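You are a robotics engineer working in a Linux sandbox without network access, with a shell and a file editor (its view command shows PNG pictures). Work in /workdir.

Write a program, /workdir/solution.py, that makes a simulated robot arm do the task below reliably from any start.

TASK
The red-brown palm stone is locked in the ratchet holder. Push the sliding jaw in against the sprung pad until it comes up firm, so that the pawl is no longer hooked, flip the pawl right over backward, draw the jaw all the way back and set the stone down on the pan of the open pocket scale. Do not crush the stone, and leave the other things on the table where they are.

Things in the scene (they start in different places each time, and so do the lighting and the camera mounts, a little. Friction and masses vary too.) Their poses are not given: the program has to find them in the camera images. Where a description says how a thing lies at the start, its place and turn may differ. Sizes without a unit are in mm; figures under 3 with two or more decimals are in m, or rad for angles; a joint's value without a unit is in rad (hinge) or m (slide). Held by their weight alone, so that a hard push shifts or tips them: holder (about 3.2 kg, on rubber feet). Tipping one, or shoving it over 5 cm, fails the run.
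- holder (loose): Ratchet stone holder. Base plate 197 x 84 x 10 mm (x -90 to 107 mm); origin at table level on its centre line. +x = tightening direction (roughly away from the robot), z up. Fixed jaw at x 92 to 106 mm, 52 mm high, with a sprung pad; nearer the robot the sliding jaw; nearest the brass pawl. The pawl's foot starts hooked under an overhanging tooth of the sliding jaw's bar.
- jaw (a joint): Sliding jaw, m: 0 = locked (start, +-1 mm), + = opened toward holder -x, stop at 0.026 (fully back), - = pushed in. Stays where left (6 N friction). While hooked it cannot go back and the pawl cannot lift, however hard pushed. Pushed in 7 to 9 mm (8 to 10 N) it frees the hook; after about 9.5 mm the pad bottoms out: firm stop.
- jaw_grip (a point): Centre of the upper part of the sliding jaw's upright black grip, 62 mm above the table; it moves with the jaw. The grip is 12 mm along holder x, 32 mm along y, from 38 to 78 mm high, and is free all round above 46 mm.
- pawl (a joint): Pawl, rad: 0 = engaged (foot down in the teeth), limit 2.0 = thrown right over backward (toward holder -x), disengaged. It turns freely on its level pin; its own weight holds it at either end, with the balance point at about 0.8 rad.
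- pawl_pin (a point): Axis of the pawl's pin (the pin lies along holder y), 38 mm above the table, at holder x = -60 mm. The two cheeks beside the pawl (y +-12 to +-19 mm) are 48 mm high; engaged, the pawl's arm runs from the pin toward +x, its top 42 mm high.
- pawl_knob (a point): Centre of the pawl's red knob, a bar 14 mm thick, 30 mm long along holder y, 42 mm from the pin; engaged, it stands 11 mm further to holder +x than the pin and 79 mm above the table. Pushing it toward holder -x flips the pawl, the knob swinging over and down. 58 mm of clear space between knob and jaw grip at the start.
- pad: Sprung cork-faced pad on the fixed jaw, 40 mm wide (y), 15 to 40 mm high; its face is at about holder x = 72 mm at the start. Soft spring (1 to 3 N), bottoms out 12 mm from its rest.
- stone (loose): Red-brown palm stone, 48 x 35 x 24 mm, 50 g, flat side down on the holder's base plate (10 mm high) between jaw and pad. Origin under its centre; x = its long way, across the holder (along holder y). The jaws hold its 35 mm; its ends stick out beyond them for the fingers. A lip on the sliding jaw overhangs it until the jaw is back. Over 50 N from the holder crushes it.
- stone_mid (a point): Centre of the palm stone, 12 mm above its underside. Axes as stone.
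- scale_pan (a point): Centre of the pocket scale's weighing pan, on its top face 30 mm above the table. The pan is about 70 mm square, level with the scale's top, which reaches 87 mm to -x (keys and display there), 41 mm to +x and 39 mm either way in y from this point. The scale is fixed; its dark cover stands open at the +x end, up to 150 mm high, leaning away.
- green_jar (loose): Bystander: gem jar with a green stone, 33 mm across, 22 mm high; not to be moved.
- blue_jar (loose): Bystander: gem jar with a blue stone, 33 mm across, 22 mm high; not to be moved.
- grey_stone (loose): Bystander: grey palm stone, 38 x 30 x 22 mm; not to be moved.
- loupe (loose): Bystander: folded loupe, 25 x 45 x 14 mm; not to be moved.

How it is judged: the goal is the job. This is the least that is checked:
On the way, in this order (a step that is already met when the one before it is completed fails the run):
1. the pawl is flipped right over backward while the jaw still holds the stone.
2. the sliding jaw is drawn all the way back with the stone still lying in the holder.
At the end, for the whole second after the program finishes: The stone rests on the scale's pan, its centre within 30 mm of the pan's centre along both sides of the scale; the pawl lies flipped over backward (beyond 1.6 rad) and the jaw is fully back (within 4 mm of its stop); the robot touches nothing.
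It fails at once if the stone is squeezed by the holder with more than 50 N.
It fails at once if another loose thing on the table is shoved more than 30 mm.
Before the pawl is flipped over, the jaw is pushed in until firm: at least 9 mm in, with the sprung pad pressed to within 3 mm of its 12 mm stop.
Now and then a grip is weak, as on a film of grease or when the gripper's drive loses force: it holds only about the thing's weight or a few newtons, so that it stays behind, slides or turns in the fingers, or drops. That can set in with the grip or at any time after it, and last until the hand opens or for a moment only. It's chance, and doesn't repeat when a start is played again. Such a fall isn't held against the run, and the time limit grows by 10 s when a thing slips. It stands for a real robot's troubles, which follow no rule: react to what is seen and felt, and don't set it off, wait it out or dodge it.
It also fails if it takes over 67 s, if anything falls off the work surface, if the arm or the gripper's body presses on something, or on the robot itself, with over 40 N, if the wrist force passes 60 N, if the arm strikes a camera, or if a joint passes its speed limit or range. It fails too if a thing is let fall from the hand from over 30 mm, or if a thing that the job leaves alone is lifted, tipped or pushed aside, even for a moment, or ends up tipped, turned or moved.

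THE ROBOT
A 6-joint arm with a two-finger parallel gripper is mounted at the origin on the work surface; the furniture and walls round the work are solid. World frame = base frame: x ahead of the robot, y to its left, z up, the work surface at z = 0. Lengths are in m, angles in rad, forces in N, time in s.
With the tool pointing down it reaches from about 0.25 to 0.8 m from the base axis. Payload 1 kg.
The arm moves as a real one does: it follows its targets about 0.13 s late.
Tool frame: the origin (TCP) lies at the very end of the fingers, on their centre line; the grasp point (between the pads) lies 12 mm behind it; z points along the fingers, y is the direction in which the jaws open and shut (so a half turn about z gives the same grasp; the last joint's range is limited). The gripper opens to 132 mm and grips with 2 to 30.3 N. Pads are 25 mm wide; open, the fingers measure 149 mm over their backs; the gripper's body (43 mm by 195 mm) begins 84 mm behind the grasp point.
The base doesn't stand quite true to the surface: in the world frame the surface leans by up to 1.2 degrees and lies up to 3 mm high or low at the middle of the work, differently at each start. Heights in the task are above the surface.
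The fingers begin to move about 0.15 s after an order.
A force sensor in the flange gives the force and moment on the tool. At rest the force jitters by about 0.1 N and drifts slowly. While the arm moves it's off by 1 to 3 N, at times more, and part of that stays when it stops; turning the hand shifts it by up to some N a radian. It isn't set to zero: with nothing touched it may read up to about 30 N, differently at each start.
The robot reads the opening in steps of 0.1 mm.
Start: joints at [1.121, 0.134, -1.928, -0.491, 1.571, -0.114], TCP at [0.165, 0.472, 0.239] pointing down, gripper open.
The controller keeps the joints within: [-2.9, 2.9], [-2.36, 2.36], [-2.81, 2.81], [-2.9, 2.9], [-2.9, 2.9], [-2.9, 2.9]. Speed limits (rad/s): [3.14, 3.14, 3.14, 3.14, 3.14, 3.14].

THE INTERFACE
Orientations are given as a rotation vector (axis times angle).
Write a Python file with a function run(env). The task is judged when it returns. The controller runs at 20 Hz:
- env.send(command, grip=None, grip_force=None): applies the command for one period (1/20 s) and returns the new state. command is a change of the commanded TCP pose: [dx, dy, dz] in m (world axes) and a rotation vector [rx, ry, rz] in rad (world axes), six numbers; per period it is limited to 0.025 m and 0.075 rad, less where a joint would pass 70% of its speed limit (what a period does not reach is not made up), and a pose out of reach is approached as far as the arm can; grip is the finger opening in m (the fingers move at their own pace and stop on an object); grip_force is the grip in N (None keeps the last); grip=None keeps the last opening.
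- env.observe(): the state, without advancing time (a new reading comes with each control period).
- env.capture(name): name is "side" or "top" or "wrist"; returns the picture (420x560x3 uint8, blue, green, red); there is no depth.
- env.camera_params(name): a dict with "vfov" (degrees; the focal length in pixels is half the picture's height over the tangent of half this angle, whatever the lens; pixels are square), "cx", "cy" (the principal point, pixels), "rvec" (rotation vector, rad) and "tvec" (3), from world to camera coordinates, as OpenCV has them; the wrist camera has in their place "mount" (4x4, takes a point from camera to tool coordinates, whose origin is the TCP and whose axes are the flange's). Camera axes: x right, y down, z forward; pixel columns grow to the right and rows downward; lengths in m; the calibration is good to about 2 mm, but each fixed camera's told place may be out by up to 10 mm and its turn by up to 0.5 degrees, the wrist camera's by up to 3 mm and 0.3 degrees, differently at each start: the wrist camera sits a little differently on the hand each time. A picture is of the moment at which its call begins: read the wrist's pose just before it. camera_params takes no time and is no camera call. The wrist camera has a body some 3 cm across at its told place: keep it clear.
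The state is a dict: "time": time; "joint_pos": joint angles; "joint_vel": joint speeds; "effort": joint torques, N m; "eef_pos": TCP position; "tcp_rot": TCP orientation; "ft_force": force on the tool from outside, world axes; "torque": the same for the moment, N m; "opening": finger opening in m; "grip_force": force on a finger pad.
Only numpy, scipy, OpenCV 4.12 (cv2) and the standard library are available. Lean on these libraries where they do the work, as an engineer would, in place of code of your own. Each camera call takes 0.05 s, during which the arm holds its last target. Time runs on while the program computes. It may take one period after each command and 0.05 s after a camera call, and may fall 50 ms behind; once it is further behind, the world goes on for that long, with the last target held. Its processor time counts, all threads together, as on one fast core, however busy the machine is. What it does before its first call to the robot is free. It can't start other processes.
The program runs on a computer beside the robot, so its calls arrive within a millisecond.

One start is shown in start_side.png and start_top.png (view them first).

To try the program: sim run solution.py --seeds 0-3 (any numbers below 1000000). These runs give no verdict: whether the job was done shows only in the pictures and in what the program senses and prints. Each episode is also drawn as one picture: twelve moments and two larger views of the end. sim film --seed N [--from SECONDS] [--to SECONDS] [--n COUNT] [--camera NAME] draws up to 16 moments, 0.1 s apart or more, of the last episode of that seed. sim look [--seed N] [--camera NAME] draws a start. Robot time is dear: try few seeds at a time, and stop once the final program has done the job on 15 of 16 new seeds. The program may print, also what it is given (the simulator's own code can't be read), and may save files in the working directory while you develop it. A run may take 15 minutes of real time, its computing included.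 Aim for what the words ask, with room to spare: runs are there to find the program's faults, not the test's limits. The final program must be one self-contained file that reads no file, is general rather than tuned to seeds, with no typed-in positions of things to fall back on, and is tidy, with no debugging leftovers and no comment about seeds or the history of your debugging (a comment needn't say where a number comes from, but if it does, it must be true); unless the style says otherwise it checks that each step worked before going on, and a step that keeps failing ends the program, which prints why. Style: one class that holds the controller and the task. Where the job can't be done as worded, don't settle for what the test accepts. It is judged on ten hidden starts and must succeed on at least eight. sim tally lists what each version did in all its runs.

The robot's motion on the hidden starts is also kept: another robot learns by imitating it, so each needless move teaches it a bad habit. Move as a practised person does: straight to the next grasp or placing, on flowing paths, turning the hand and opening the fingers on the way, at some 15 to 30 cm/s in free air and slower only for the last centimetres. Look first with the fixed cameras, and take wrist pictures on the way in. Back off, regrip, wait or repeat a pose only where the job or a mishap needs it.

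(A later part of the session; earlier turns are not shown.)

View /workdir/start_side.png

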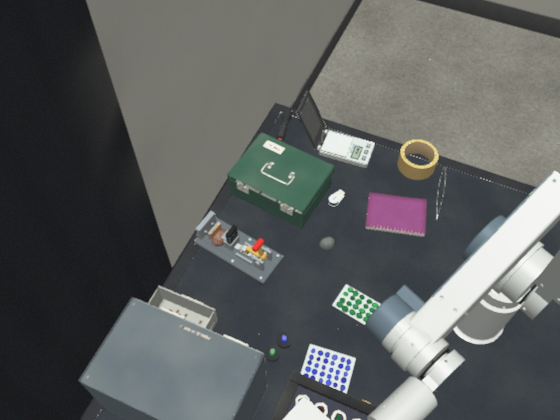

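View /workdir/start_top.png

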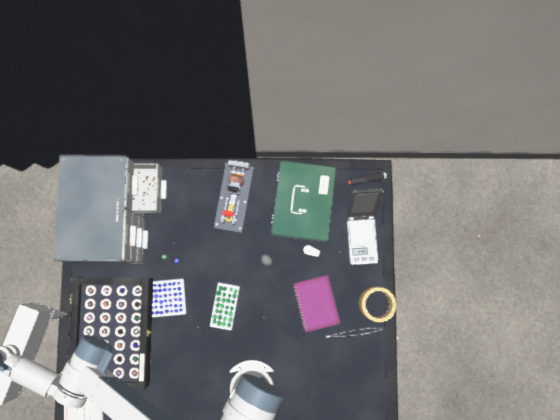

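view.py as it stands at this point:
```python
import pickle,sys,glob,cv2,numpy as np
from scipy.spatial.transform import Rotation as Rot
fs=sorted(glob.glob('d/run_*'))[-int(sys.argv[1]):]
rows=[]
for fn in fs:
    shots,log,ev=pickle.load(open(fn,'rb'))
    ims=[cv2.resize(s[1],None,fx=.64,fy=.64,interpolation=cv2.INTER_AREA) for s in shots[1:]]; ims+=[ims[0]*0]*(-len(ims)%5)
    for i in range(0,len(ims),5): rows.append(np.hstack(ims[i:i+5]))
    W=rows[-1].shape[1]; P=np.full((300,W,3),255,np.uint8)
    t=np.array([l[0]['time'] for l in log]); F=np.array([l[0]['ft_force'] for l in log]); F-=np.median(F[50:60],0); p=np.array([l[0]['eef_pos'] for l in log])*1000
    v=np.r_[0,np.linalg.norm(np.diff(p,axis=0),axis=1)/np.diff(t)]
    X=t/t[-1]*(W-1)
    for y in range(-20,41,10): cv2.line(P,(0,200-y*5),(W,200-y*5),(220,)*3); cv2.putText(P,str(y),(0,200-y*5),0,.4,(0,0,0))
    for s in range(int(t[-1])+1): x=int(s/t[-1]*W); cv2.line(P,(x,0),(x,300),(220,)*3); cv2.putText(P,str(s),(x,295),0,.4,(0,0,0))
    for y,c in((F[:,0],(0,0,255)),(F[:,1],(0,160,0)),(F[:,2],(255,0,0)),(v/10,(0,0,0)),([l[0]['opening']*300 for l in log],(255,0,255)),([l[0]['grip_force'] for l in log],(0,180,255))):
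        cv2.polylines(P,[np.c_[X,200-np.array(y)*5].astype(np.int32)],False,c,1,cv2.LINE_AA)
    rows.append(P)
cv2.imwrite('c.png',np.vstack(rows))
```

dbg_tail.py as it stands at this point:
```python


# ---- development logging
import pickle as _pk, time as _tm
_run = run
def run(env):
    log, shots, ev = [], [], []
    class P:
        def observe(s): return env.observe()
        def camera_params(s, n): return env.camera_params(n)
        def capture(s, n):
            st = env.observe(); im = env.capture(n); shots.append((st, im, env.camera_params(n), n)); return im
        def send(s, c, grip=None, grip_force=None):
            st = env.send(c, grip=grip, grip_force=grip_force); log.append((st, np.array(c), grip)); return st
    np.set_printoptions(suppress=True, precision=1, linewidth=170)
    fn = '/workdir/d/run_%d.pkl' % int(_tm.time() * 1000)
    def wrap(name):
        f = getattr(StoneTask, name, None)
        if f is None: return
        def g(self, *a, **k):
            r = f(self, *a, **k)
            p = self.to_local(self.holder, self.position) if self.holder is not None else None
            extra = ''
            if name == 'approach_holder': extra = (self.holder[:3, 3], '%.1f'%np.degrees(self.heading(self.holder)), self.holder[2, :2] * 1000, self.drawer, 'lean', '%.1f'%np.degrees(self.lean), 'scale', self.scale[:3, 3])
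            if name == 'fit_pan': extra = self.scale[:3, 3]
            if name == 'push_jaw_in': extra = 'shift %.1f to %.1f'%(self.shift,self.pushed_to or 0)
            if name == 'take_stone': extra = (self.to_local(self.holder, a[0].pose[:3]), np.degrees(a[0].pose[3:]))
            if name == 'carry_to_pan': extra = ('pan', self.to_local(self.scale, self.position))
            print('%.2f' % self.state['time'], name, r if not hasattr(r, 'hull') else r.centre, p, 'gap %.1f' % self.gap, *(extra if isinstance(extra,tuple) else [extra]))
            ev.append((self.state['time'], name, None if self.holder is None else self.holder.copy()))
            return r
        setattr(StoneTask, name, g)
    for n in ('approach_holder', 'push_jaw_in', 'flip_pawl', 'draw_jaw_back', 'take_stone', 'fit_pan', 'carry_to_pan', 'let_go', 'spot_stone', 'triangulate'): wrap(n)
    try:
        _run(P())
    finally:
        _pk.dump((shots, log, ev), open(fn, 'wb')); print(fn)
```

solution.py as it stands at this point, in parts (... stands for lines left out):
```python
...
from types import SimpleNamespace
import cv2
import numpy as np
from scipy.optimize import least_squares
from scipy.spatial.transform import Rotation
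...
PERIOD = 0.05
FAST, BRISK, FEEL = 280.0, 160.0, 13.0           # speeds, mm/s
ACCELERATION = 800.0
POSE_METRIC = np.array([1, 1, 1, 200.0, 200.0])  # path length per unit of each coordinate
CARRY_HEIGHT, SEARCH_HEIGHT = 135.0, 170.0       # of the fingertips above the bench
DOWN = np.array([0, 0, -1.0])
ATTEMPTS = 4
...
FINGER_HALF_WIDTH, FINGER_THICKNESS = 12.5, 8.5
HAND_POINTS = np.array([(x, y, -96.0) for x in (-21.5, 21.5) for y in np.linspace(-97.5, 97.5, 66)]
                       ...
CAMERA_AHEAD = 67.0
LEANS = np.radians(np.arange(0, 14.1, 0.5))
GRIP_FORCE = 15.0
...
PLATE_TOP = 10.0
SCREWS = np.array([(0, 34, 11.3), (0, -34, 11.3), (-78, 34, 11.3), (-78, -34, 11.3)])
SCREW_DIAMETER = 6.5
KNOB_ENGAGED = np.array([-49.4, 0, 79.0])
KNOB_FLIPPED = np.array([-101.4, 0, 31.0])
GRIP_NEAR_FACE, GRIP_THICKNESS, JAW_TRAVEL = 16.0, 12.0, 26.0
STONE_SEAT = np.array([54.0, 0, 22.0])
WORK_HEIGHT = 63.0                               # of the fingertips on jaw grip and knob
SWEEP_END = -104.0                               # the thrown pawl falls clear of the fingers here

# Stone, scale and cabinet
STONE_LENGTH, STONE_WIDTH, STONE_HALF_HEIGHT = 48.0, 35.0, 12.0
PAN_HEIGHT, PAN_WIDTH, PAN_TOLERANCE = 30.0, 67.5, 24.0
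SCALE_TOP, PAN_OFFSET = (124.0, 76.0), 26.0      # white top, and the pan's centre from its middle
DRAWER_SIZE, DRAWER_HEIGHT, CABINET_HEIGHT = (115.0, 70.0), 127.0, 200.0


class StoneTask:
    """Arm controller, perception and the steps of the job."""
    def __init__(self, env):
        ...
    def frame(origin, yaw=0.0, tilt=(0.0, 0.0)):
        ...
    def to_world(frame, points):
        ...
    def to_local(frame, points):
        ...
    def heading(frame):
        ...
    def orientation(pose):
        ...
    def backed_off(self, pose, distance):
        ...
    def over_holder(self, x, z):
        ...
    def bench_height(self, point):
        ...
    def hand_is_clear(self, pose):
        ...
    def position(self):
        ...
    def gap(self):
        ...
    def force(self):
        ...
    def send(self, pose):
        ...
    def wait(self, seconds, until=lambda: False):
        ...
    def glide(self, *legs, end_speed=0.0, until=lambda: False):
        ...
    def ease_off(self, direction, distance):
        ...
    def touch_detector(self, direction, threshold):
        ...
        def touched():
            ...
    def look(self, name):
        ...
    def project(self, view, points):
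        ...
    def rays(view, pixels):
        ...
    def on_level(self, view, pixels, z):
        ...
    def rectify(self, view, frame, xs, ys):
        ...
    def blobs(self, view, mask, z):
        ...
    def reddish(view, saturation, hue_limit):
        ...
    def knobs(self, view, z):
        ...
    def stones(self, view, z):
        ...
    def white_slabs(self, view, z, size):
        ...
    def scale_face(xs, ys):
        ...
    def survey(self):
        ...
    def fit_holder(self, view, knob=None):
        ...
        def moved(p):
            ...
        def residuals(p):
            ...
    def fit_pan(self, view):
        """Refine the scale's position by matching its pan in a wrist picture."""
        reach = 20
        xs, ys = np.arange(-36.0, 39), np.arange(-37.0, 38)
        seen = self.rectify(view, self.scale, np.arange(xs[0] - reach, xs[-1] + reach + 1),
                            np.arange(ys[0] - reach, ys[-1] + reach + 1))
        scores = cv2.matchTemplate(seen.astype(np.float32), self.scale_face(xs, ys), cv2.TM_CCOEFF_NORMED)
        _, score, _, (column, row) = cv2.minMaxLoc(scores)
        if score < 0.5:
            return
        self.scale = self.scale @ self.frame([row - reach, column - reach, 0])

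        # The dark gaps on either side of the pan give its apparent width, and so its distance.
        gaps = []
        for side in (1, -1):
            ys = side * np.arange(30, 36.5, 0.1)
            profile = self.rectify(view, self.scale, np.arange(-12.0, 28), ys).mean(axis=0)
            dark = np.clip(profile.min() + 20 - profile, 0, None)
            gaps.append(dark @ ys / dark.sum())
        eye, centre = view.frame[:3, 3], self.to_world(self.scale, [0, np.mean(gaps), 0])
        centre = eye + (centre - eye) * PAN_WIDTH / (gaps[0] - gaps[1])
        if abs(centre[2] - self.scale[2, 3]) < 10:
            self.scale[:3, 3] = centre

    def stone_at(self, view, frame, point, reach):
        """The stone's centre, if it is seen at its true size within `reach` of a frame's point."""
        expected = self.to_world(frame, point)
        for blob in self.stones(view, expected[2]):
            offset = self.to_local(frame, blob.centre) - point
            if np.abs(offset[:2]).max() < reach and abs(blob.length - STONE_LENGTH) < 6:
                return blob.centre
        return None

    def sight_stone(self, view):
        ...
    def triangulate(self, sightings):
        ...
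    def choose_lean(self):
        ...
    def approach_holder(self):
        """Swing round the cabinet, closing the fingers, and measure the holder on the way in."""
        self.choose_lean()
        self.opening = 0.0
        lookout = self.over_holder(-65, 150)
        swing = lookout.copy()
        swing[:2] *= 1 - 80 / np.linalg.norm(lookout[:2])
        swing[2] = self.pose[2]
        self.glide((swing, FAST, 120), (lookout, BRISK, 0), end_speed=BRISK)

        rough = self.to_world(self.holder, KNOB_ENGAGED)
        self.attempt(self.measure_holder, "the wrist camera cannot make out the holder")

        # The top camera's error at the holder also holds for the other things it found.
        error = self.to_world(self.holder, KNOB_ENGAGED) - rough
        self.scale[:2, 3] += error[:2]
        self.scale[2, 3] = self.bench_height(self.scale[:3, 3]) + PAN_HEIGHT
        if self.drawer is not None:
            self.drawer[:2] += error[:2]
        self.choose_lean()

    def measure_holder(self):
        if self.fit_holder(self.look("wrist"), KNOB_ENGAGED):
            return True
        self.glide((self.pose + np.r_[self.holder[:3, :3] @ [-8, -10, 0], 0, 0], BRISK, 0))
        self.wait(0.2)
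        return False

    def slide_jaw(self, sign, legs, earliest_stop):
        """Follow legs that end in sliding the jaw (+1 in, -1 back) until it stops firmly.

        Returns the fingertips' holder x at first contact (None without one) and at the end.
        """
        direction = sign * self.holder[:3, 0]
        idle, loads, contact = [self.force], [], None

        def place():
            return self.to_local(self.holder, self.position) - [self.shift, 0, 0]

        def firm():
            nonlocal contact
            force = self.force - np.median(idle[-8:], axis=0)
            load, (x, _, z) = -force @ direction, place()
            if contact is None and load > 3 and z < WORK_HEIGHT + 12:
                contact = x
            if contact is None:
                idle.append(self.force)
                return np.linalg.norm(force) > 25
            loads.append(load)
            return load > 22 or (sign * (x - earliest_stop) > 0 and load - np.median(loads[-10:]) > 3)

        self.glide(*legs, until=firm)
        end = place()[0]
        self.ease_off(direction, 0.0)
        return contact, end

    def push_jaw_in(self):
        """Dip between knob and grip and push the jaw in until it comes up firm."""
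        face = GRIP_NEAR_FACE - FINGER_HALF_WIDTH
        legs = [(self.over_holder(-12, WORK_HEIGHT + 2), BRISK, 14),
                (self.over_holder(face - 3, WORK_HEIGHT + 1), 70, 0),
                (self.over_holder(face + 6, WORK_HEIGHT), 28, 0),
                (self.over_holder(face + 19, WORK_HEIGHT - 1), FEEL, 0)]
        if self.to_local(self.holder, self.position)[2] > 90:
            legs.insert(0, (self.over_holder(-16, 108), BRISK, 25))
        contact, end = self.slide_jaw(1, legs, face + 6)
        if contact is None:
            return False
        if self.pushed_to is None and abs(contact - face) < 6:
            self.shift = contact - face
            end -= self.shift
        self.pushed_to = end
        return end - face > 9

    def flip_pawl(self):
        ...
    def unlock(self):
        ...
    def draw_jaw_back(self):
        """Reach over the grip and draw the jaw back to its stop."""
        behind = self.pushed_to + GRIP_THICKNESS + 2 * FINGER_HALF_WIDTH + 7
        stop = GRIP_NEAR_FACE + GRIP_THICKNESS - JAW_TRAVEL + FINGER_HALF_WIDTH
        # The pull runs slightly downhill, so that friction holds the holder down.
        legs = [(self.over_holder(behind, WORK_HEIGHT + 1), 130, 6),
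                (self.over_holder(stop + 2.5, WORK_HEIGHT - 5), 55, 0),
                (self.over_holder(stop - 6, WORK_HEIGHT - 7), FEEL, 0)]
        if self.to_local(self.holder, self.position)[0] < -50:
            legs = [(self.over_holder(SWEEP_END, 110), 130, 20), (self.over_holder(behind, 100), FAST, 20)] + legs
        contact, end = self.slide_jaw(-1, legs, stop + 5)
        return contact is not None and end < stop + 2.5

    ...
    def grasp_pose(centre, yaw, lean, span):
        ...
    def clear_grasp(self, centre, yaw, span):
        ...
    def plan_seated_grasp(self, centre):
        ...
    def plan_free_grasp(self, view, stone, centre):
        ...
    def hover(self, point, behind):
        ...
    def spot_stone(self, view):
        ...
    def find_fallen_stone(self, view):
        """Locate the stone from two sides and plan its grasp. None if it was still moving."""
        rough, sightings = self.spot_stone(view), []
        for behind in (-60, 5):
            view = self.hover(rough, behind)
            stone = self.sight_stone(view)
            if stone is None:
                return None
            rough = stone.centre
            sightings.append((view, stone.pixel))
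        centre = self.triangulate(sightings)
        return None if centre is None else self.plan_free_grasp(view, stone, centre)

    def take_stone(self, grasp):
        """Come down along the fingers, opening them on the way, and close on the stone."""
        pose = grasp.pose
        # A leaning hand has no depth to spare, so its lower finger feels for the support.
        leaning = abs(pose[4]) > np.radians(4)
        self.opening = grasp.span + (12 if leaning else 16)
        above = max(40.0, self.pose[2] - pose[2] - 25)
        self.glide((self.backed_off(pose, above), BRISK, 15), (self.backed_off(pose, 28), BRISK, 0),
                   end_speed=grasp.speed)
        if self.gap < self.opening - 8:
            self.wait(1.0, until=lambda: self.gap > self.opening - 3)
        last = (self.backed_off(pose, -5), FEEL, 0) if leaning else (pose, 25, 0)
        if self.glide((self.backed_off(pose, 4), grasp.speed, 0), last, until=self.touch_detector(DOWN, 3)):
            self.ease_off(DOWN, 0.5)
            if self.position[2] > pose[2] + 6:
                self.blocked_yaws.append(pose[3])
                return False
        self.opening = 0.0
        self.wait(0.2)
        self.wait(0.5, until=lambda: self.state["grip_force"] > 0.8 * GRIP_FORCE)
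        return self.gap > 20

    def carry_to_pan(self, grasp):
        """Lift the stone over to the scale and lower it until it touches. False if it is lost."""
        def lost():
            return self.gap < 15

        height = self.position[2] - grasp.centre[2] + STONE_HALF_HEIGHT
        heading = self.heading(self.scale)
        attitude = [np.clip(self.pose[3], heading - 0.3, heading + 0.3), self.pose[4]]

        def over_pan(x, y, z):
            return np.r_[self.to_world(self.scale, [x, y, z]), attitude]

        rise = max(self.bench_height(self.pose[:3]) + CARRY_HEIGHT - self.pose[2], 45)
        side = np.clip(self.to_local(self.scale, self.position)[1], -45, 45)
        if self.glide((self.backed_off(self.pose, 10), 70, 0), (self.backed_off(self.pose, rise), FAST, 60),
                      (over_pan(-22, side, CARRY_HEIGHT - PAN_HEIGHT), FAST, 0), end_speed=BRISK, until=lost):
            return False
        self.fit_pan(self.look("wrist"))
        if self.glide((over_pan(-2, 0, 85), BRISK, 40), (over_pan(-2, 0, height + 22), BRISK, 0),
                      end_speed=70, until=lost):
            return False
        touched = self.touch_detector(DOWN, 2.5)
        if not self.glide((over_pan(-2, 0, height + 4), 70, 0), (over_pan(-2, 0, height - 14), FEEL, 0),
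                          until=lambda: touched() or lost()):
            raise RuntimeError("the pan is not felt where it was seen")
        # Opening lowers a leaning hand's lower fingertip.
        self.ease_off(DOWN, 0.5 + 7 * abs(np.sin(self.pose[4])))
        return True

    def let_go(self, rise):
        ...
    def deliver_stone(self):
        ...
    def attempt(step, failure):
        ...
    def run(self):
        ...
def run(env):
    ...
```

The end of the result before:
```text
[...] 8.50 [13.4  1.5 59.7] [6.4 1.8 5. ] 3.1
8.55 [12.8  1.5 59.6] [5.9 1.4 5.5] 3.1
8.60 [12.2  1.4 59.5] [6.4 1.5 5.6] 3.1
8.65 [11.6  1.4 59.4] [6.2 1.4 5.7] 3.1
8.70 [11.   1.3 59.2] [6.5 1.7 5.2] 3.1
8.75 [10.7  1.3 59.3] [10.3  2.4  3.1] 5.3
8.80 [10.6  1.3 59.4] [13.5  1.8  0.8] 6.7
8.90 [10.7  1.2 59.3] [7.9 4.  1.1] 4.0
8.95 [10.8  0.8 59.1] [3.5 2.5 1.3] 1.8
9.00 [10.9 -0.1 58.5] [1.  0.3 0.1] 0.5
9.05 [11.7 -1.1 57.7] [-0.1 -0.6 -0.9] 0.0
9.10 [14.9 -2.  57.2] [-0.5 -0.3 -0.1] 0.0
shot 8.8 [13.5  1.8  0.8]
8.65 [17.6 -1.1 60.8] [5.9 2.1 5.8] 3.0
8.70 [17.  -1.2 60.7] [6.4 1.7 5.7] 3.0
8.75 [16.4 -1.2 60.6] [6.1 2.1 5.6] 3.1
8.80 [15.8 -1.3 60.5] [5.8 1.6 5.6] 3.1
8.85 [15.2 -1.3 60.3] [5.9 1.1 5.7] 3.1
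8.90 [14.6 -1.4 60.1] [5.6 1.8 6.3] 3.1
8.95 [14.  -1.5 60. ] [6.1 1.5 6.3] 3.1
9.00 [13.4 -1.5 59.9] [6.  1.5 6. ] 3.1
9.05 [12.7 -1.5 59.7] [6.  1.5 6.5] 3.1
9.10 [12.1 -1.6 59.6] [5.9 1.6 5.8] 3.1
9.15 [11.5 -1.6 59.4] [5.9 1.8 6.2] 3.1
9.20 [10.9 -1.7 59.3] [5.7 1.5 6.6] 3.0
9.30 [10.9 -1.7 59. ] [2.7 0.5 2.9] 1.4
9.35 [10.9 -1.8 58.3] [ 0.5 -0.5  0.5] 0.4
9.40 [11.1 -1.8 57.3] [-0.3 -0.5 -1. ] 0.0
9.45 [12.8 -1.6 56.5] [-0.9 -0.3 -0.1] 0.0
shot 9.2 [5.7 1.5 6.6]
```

```bash
cd /workdir; python3 - <<'E'
s=open('solution.py').read()
def rep(a,b):
    global s
    assert s.count(a)==1,a
    s=s.replace(a,b)
a=s.index("        if score < 0.5:\n"); b=s.index("    def stone_at(")
s=s[:a]+'''        if score > 0.5:
            self.scale = self.scale @ self.frame([row - reach, column - reach, 0])

'''+s[b:]
rep("PAN_HEIGHT, PAN_WIDTH, PAN_TOLERANCE = 30.0, 67.5, 24.0","PAN_HEIGHT, PAN_TOLERANCE = 30.0, 24.0")
a=s.index("    def slide_jaw("); b=s.index("    def push_jaw_in")
s=s[:a]+'''    def slide_jaw(self, sign, legs, earliest, latest):
        """Follow legs that end in sliding the jaw (+1 in, -1 back) until it stops firmly.

        The stop is expected with the fingertips between holder x `earliest` and `latest`;
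        beyond that the whole holder is yielding. Returns the fingertips' x at first contact
        and at the stop, or None if jaw or stop were not felt.
        """
        direction = sign * self.holder[:3, 0]
        idle, loads, places = [self.force], [], []

        def firm():
            force = self.force - np.median(idle[-8:], axis=0)
            load = -force @ direction
            x, _, z = self.to_local(self.holder, self.position) - [self.shift, 0, 0]
            if not loads and (load < 3 or z > WORK_HEIGHT + 12):
                idle.append(self.force)
                return np.linalg.norm(force) > 25
            loads.append(load)
            places.append(x)
            stiffens = len(loads) > 4 and load - np.median(loads[-10:]) > 3
            return load > 22 or sign * (x - latest) > 0 or (stiffens and sign * (x - earliest) > 0)

        stopped = self.glide(*legs, until=firm)
        self.ease_off(direction if loads else DOWN, 0.0)
        return (places[0], places[-1]) if stopped and loads else None

'''+s[b:]
rep("(self.over_holder(face + 19, WORK_HEIGHT - 1), FEEL, 0)]","(self.over_holder(face + 25, WORK_HEIGHT - 1), FEEL, 0)]")
rep('''        contact, end = self.slide_jaw(1, legs, face + 6)
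        if contact is None:
            return False
        if self.pushed_to is None and abs(contact - face) < 6:''','''        felt = self.slide_jaw(1, legs, face + 3, face + 18)
        if felt is None:
            return False
        contact, end = felt
        if self.pushed_to is None and abs(contact - face) < 7:''')
rep("(self.over_holder(stop + 2.5, WORK_HEIGHT - 5), 55, 0)","(self.over_holder(stop + 1.5, WORK_HEIGHT - 5), 55, 0)")
rep("(self.over_holder(stop - 6, WORK_HEIGHT - 7), FEEL, 0)","(self.over_holder(stop - 14, WORK_HEIGHT - 8), FEEL, 0)")
rep('''        contact, end = self.slide_jaw(-1, legs, stop + 5)
        return contact is not None and end < stop + 2.5''','''        felt = self.slide_jaw(-1, legs, stop + 4, stop - 5)
        return felt is not None and felt[1] < stop + 2.5''')
rep("(lookout, BRISK, 0), end_speed=BRISK)","(lookout, BRISK, 0), end_speed=110)")
rep("self.backed_off(pose, -5), FEEL","self.backed_off(pose, -8), FEEL")
rep('''        attitude = [np.clip(self.pose[3], heading - 0.3, heading + 0.3), self.pose[4]]
''','''        # Half the lean comes off on the way, so that the lower fingertip stays off the pan.
        attitude = [np.clip(self.pose[3], heading - 0.3, heading + 0.3), self.pose[4] / 2]
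        height += STONE_WIDTH / 2 * abs(np.sin(self.pose[4] / 2))
''')
rep('''        # Opening lowers a leaning hand's lower fingertip.
        self.ease_off(DOWN, 0.5 + 7 * abs(np.sin(self.pose[4])))''','''        self.ease_off(DOWN, 0.5)''')
rep("over_pan(-2, 0, height + 4), 70","over_pan(-2, 0, height + 3), 70")
rep("over_pan(-2, 0, height - 14), FEEL","over_pan(-2, 0, height - 18), FEEL")
open('solution.py','w').write(s)
t=open('dbg_tail.py').read()
t=t.replace("            st = env.send(c,","""            if DROP is not None and grip == 0 and len(log) > 150 and log[-1][0]['opening'] > 0.02 and log[-1][0]['grip_force'] > 5 and not s.n and DROP(log[-1][0]['eef_pos']): s.n = 1
            if 0 < s.n < 4: s.n += 1; grip = 0.06
            st = env.send(c,""").replace("    class P:\n","    class P:\n        n = 0\n").replace("_run = run\n","_run = run\nDROP = None\n")
open('dbg_tail.py','w').write(t)
E
cat solution.py dbg_tail.py > dbg.py; (cat dbg.py; echo "DROP = lambda p: p[1] < -0.06") > dbg_drop.py;  sim run dbg.py --seeds 41; sim run dbg_drop.py --seeds 46; python3 view.py 2
```

View /workdir/c.png

```text
seed 41: ran (17.56 s, 0.06 s of it while the program computed)
  peaks (forces smoothed over 0.04 s; joint_speed as a share of its limit): {'wrist_N': 24.92, 'joint_speed': 0.29}
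  printed:
    2.66 approach_holder None [-88.6  -3.2 166. ] gap 0.5 [529.8 199.7  -2. ] 3.4 [ -3.  -24.9] [546.2 255.1 127. ] lean 14.0 scale [ 442.  -312.8   41. ]
    4.56 push_jaw_in True [14.   1.  65.1] gap 0.5 shift -2.1 to 15.7
    6.01 flip_pawl True [-104.9   -0.2   77.2] gap 0.5 
    9.06 draw_jaw_back True [10.8 -1.8 60.2] gap 0.5 
    11.06 take_stone True [52.1 -2.  18. ] gap 43.5 [51.9 -3.  19.4] [ 3.5 13.5]
    13.56 fit_pan None [-121.9 -435.3  139. ] gap 43.5 [ 437.1 -311.2   41. ]
    15.36 carry_to_pan True [-124.8 -505.6   36.2] gap 43.6 pan [-1.1  0.2  6.9]
    16.21 let_go None [-126.5 -511.8   89.8] gap 55.9 
    Done: the stone lies on the pan.
    /workdir/d/run_1799223813688.pkl
seed 41 drawn, picture: /workdir/pics/film_13_41.png
1 run
seed 46: ran (22.75 s)
  peaks (forces smoothed over 0.04 s; joint_speed as a share of its limit): {'wrist_N': 47.78, 'joint_speed': 0.28}
  printed:
    3.05 approach_holder None [-80.3 -10.2 166.8] gap 0.5 [526.5  26.4  -1.8] -11.0 [  5.3 -16.1] [545.4 253.7 127. ] lean 0.0 scale [ 449.6 -335.2   34.1]
    4.80 push_jaw_in True [12.8  0.8 65.6] gap 0.5 shift -2.3 to 14.8
    6.20 flip_pawl True [-105.3   -0.2   78.5] gap 0.5 
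    9.25 draw_jaw_back True [10.2 -1.6 59.9] gap 0.5 
    10.80 take_stone True [51.9 -3.2 16. ] gap 45.7 [51.7 -3.7 14.9] [-11.   0.]
    12.60 carry_to_pan False [  -0.1 -234.   137.3] gap 10.0 pan [-11.5 137.7 104.6]
    The stone slipped out of the fingers.
    13.10 spot_stone [ 519.8 -143.9  104.2] [  -8.4 -266.8  137. ] gap 62.3 
    14.85 triangulate [ 519.7 -135.2   87.3] [ -45.1 -161.2  172.4] gap 64.0 
    17.15 take_stone True [  25.9 -158.9   81.8] gap 49.5 [  24.9 -161.5   80. ] [-10.8   0. ]
    18.45 fit_pan None [ -14.1 -299.8  136.9] gap 47.2 [ 447.4 -335.5   34.1]
    20.60 carry_to_pan True [  -9.9 -370.6   30. ] gap 47.1 pan [-1.9  0.3 -0.6]
    21.40 let_go None [ -10.8 -370.3   82.5] gap 55.9 
    Done: the stone lies on the pan.
    /workdir/d/run_1799223857109.pkl
seed 46 drawn, picture: /workdir/pics/film_14_46.png
1 run
```

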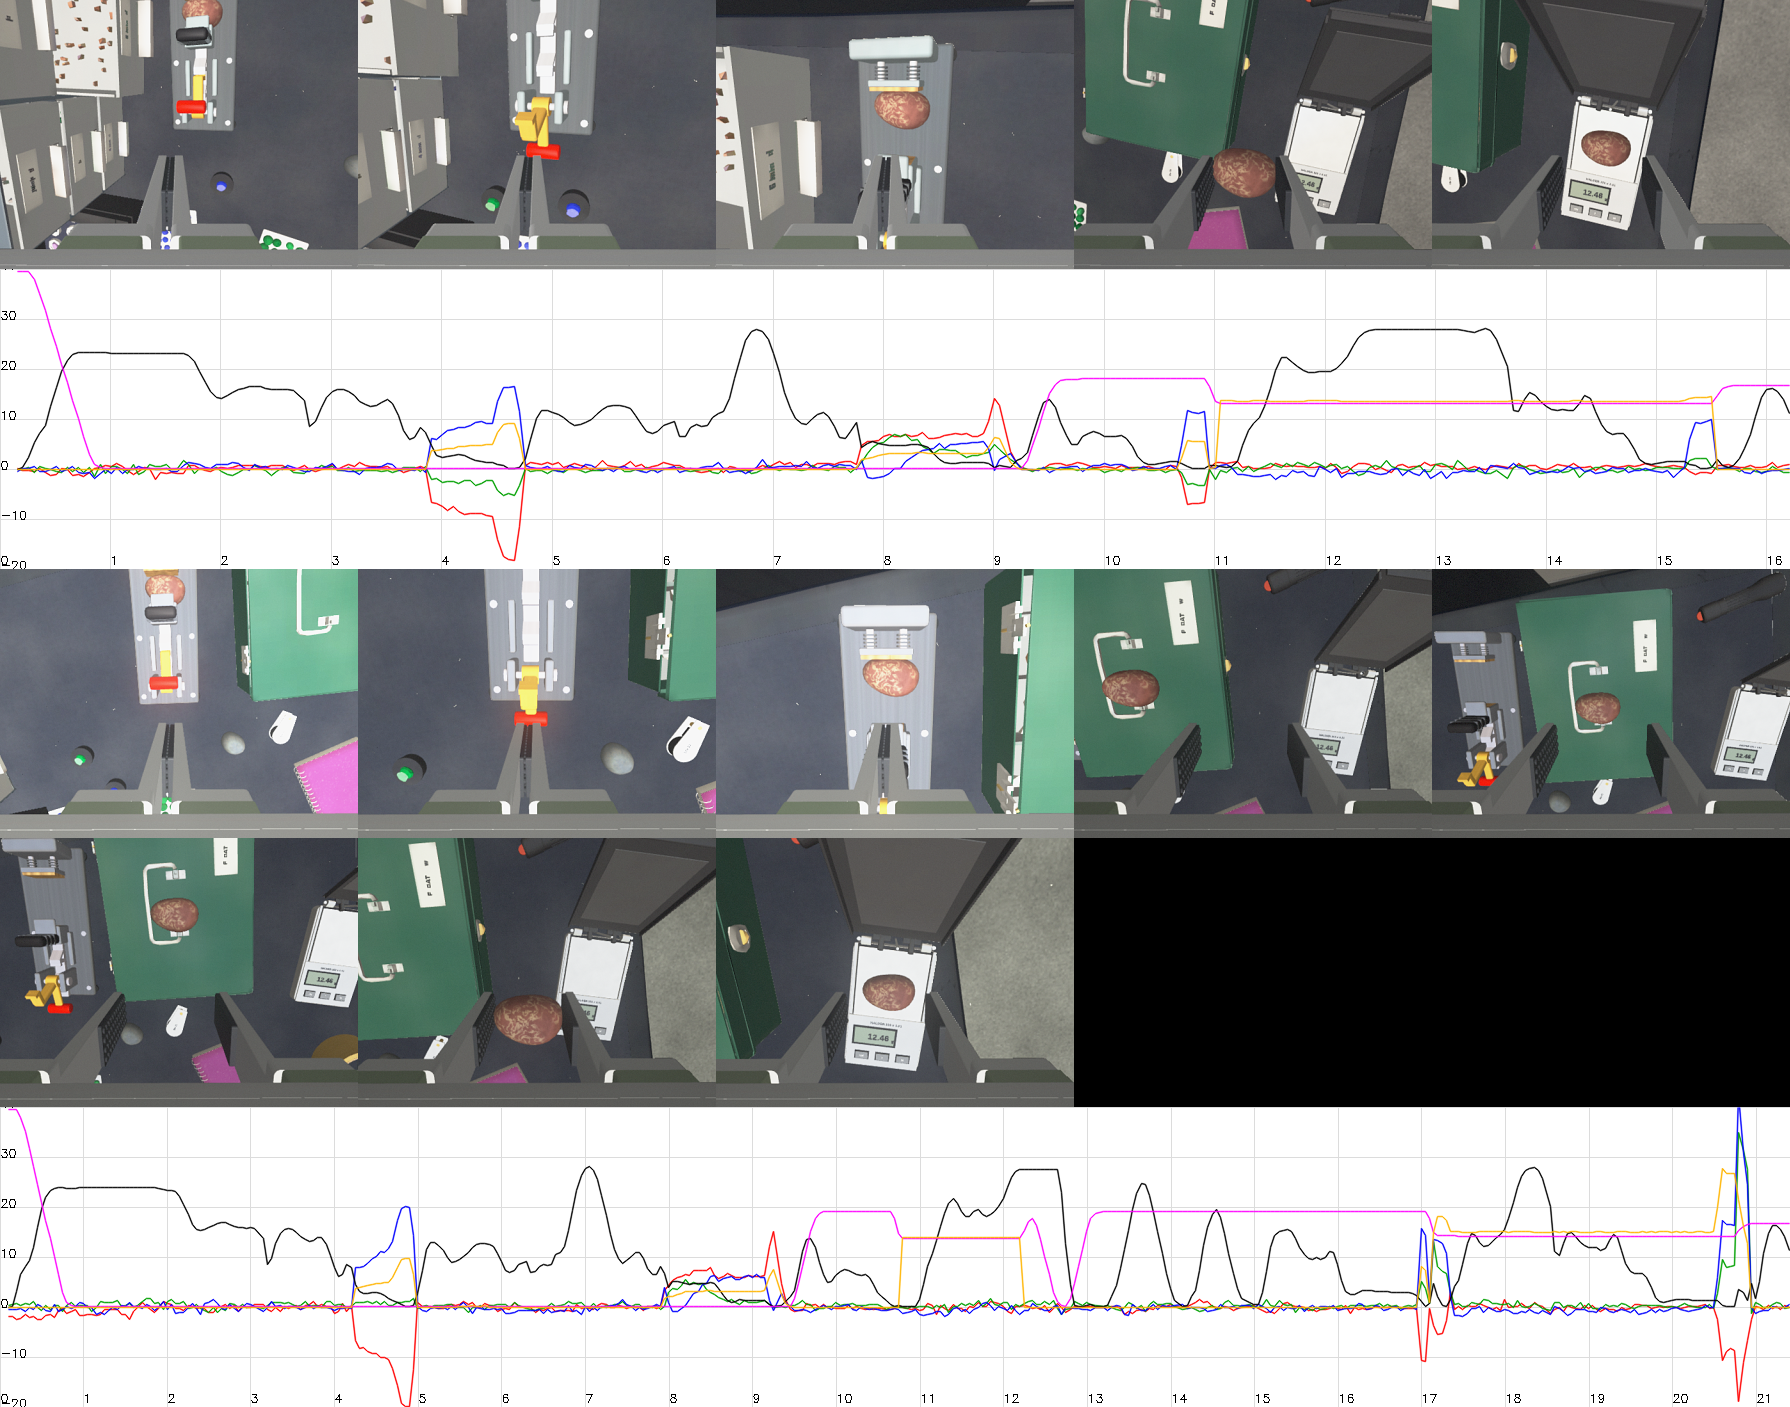

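```bash
cd /workdir; python3 - <<'E'
s=open('solution.py').read()
def rep(a,b):
    global s
    assert s.count(a)==1,a
    s=s.replace(a,b)
rep('''            self.ease_off(DOWN, 0.5)
            if self.position[2] > pose[2] + 6:
                self.blocked_yaws.append(pose[3])
                return False
''','''            touch_height = self.position[2]
            self.ease_off(DOWN, 0.5 if leaning else 4.0)
            if touch_height > pose[2] + 7:
                self.blocked_yaws.append(pose[3])
                return False
            if not leaning:
                self.wait(0.15)
''')
rep('''        self.ease_off(DOWN, 0.5)
        return True''','''        # Fingers that open while pressed on the pan would jam against it.
        self.ease_off(DOWN, 1.2)
        self.wait(0.3, until=lambda: self.force[2] < unloaded + 3)
        return True''')
rep('''        touched = self.touch_detector(DOWN, 2.5)
''','''        touched, unloaded = self.touch_detector(DOWN, 2.5), self.force[2]
''')
rep('''        centre = self.triangulate(sightings)
        return None if centre is None else self.plan_free_grasp(view, stone, centre)''','''        waist = self.triangulate(sightings)
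        return None if waist is None else self.plan_free_grasp(view, stone, waist + [0, 0, STONE_WAIST_DROP])''')
rep("PAN_HEIGHT, PAN_TOLERANCE =","STONE_WAIST_DROP = 3.0                           # its outline lies this far below its centre\nPAN_HEIGHT, PAN_TOLERANCE =")
open('solution.py','w').write(s)
E
cat solution.py dbg_tail.py > dbg.py
t(){ (cat dbg.py; echo "DROP = lambda p: $2") > dbg_drop.py;  sim run dbg_drop.py --seeds $1 | grep -vE "approach|flip|fit_pan|drawn|1 run|pkl"; }
t 2 "True"; t 4 "p[2]>0.06"; t 27 "p[1]<0.09"; t 3 "p[1]<-0.15"; python3 view.py 4
```

View /workdir/c.png

```text
seed 2: ran (19.85 s)
  peaks (forces smoothed over 0.04 s; joint_speed as a share of its limit): {'wrist_N': 23.59, 'joint_speed': 0.27}
  printed:
    4.75 push_jaw_in True [16.6  0.6 64.4] gap 0.5 shift 1.0 to 15.2
    9.15 draw_jaw_back True [14.7 -1.6 59.6] gap 0.5 
    10.70 take_stone True [55.1  1.1 15.6] gap 46.1 [55.   0.8 15. ] [-6.  0.]
    11.25 carry_to_pan False [54.1  1.2 62.2] gap 10.0 pan [152.2 477.3  36.7]
    The stone slipped out of the fingers.
    13.10 take_stone True [54.7 -0.2 15.6] gap 46.1 [54.7 -0.2 15. ] [-6.  0.]
    17.70 carry_to_pan True [ -41.9 -491.3   31.8] gap 46.1 pan [-1.7 -0.1  2.7]
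    18.50 let_go None [ -43.9 -489.2   85.9] gap 56.1 
    Done: the stone lies on the pan.
seed 4: ran (22.99 s, 0.09 s of it while the program computed)
  peaks (forces smoothed over 0.04 s; joint_speed as a share of its limit): {'wrist_N': 26.74, 'joint_speed': 0.25}
  printed:
    4.80 push_jaw_in True [14.7  1.5 65.2] gap 0.5 shift -2.3 to 16.7
    9.20 draw_jaw_back True [11.9 -0.7 60.2] gap 0.5 
    10.70 take_stone True [51.9 -1.5 16.1] gap 46.7 [51.8 -2.2 15. ] [-16.5   0. ]
    11.80 carry_to_pan False [ 49.6 -57.4 137.7] gap 10.0 pan [137.5 406.3 103.9]
    The stone slipped out of the fingers.
    12.30 spot_stone [565.6 126.5  26.2] [ 46.9 -84.6 136.2] gap 62.3 
    13.95 triangulate [565.2 129.   22.1] [-25.2 -17.4 170.8] gap 64.0 
    16.70 take_stone True [ 46.7 -15.6  21.3] gap 26.6 [ 46.9 -15.9  20.6] [-25.1   0. ]
    20.65 carry_to_pan True [  63.6 -487.9   39.9] gap 26.4 pan [-1.5  0.3  9.9]
    21.55 let_go None [  60.8 -487.4   94.6] gap 55.9 
    Done: the stone lies on the pan.
seed 27: ran (25.4 s)
  peaks (forces smoothed over 0.04 s; joint_speed as a share of its limit): {'wrist_N': 24.98, 'joint_speed': 0.43}
  printed:
    4.50 push_jaw_in True [14.6  0.9 65. ] gap 0.5 shift -0.6 to 14.8
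    9.00 draw_jaw_back True [11.8 -1.8 59.9] gap 0.5 
    10.85 take_stone True [53.8  0.6 19.7] gap 44.7 [53.4  0.2 18.5] [ 1.4 12. ]
    12.60 carry_to_pan False [ -32.3 -235.4  136.9] gap 10.0 pan [109.4 272.4 109. ]
    The stone slipped out of the fingers.
    13.10 spot_stone [554.  -41.8  19.3] [ -46.8 -267.3  135.9] gap 62.3 
    14.85 triangulate [553.3 -42.2  15.1] [ -35.1 -216.4  171.3] gap 64.0 
    19.20 take_stone True [  31.9 -218.4    8.9] gap 46.8 [  32.6 -219.1    8.7] [-88.   0.]
    23.25 carry_to_pan True [-117.1 -518.9   36.6] gap 44.0 pan [-1.4 -0.1  6.3]
    24.05 let_go None [-118.4 -516.6   91.2] gap 56.1 
    Done: the stone lies on the pan.
seed 3: ran (37.1 s, 0.05 s of it while the program computed)
  peaks (forces smoothed over 0.04 s; joint_speed as a share of its limit): {'wrist_N': 55.28, 'joint_speed': 0.36}
  printed:
    4.75 push_jaw_in True [15.2 -0.5 64.9] gap 0.5 shift -0.7 to 15.5
    9.20 draw_jaw_back True [12.2  2.  60.2] gap 0.5 
    10.75 take_stone True [53.7 -1.  16. ] gap 45.6 [53.2 -1.4 15. ] [21.9  0. ]
    13.30 carry_to_pan False [-250.1 -302.5  138.2] gap 10.0 pan [-25.8  47.6 107.9]
    The stone slipped out of the fingers.
    13.80 spot_stone [ 411.2 -269.8   22.7] [-251.  -317.2  130.4] gap 62.3 
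    15.30 triangulate [ 409.1 -269.3   13.5] [-304.4 -289.4  172.3] gap 64.0 
    18.90 take_stone False [-236.3 -297.2   26.7] gap 58.1 [-237.2 -296.9   12. ] [-71.6   0. ]
    19.40 let_go None [-237.  -294.5   68.1] gap 56.1 
    19.40 spot_stone [ 408.6 -272.9   16. ] [-237.  -294.5   68.1] gap 56.1 
    21.70 triangulate [ 410.  -271.7   15.4] [-268.2 -239.3  172.6] gap 56.1 
    24.55 take_stone False [-236.1 -299.    27.1] gap 54.5 [-237.3 -299.6   13.9] [ 7.9 -1. ]
    25.05 let_go None [-236.9 -296.7   68.5] gap 55.9 
    25.05 spot_stone [ 411.6 -269.9   20.5] [-236.9 -296.7   68.5] gap 55.9 
    26.80 triangulate [ 409.4 -269.4   14.5] [-302.2 -281.3  172.4] gap 56.1 
    29.65 take_stone False [-236.2 -296.5   22.7] gap 47.0 [-237.8 -297.8   14. ] [-29.5 -10. ]
    30.35 let_go None [-234.3 -293.8   60.6] gap 56.1 
    30.35 spot_stone [ 411.6 -271.8   19.1] [-234.3 -293.8   60.6] gap 56.1 
    32.40 triangulate [ 410.  -271.2   15.5] [-278.6 -244.2  172.7] gap 56.1 
    35.20 take_stone False [-236.3 -299.1   27.7] gap 57.7 [-237.1 -299.    13.9] [16.1  0. ]
    35.70 let_go None [-236.9 -296.7   68.7] gap 56.1 
    Stopped: the stone could not be brought to the pan.
```

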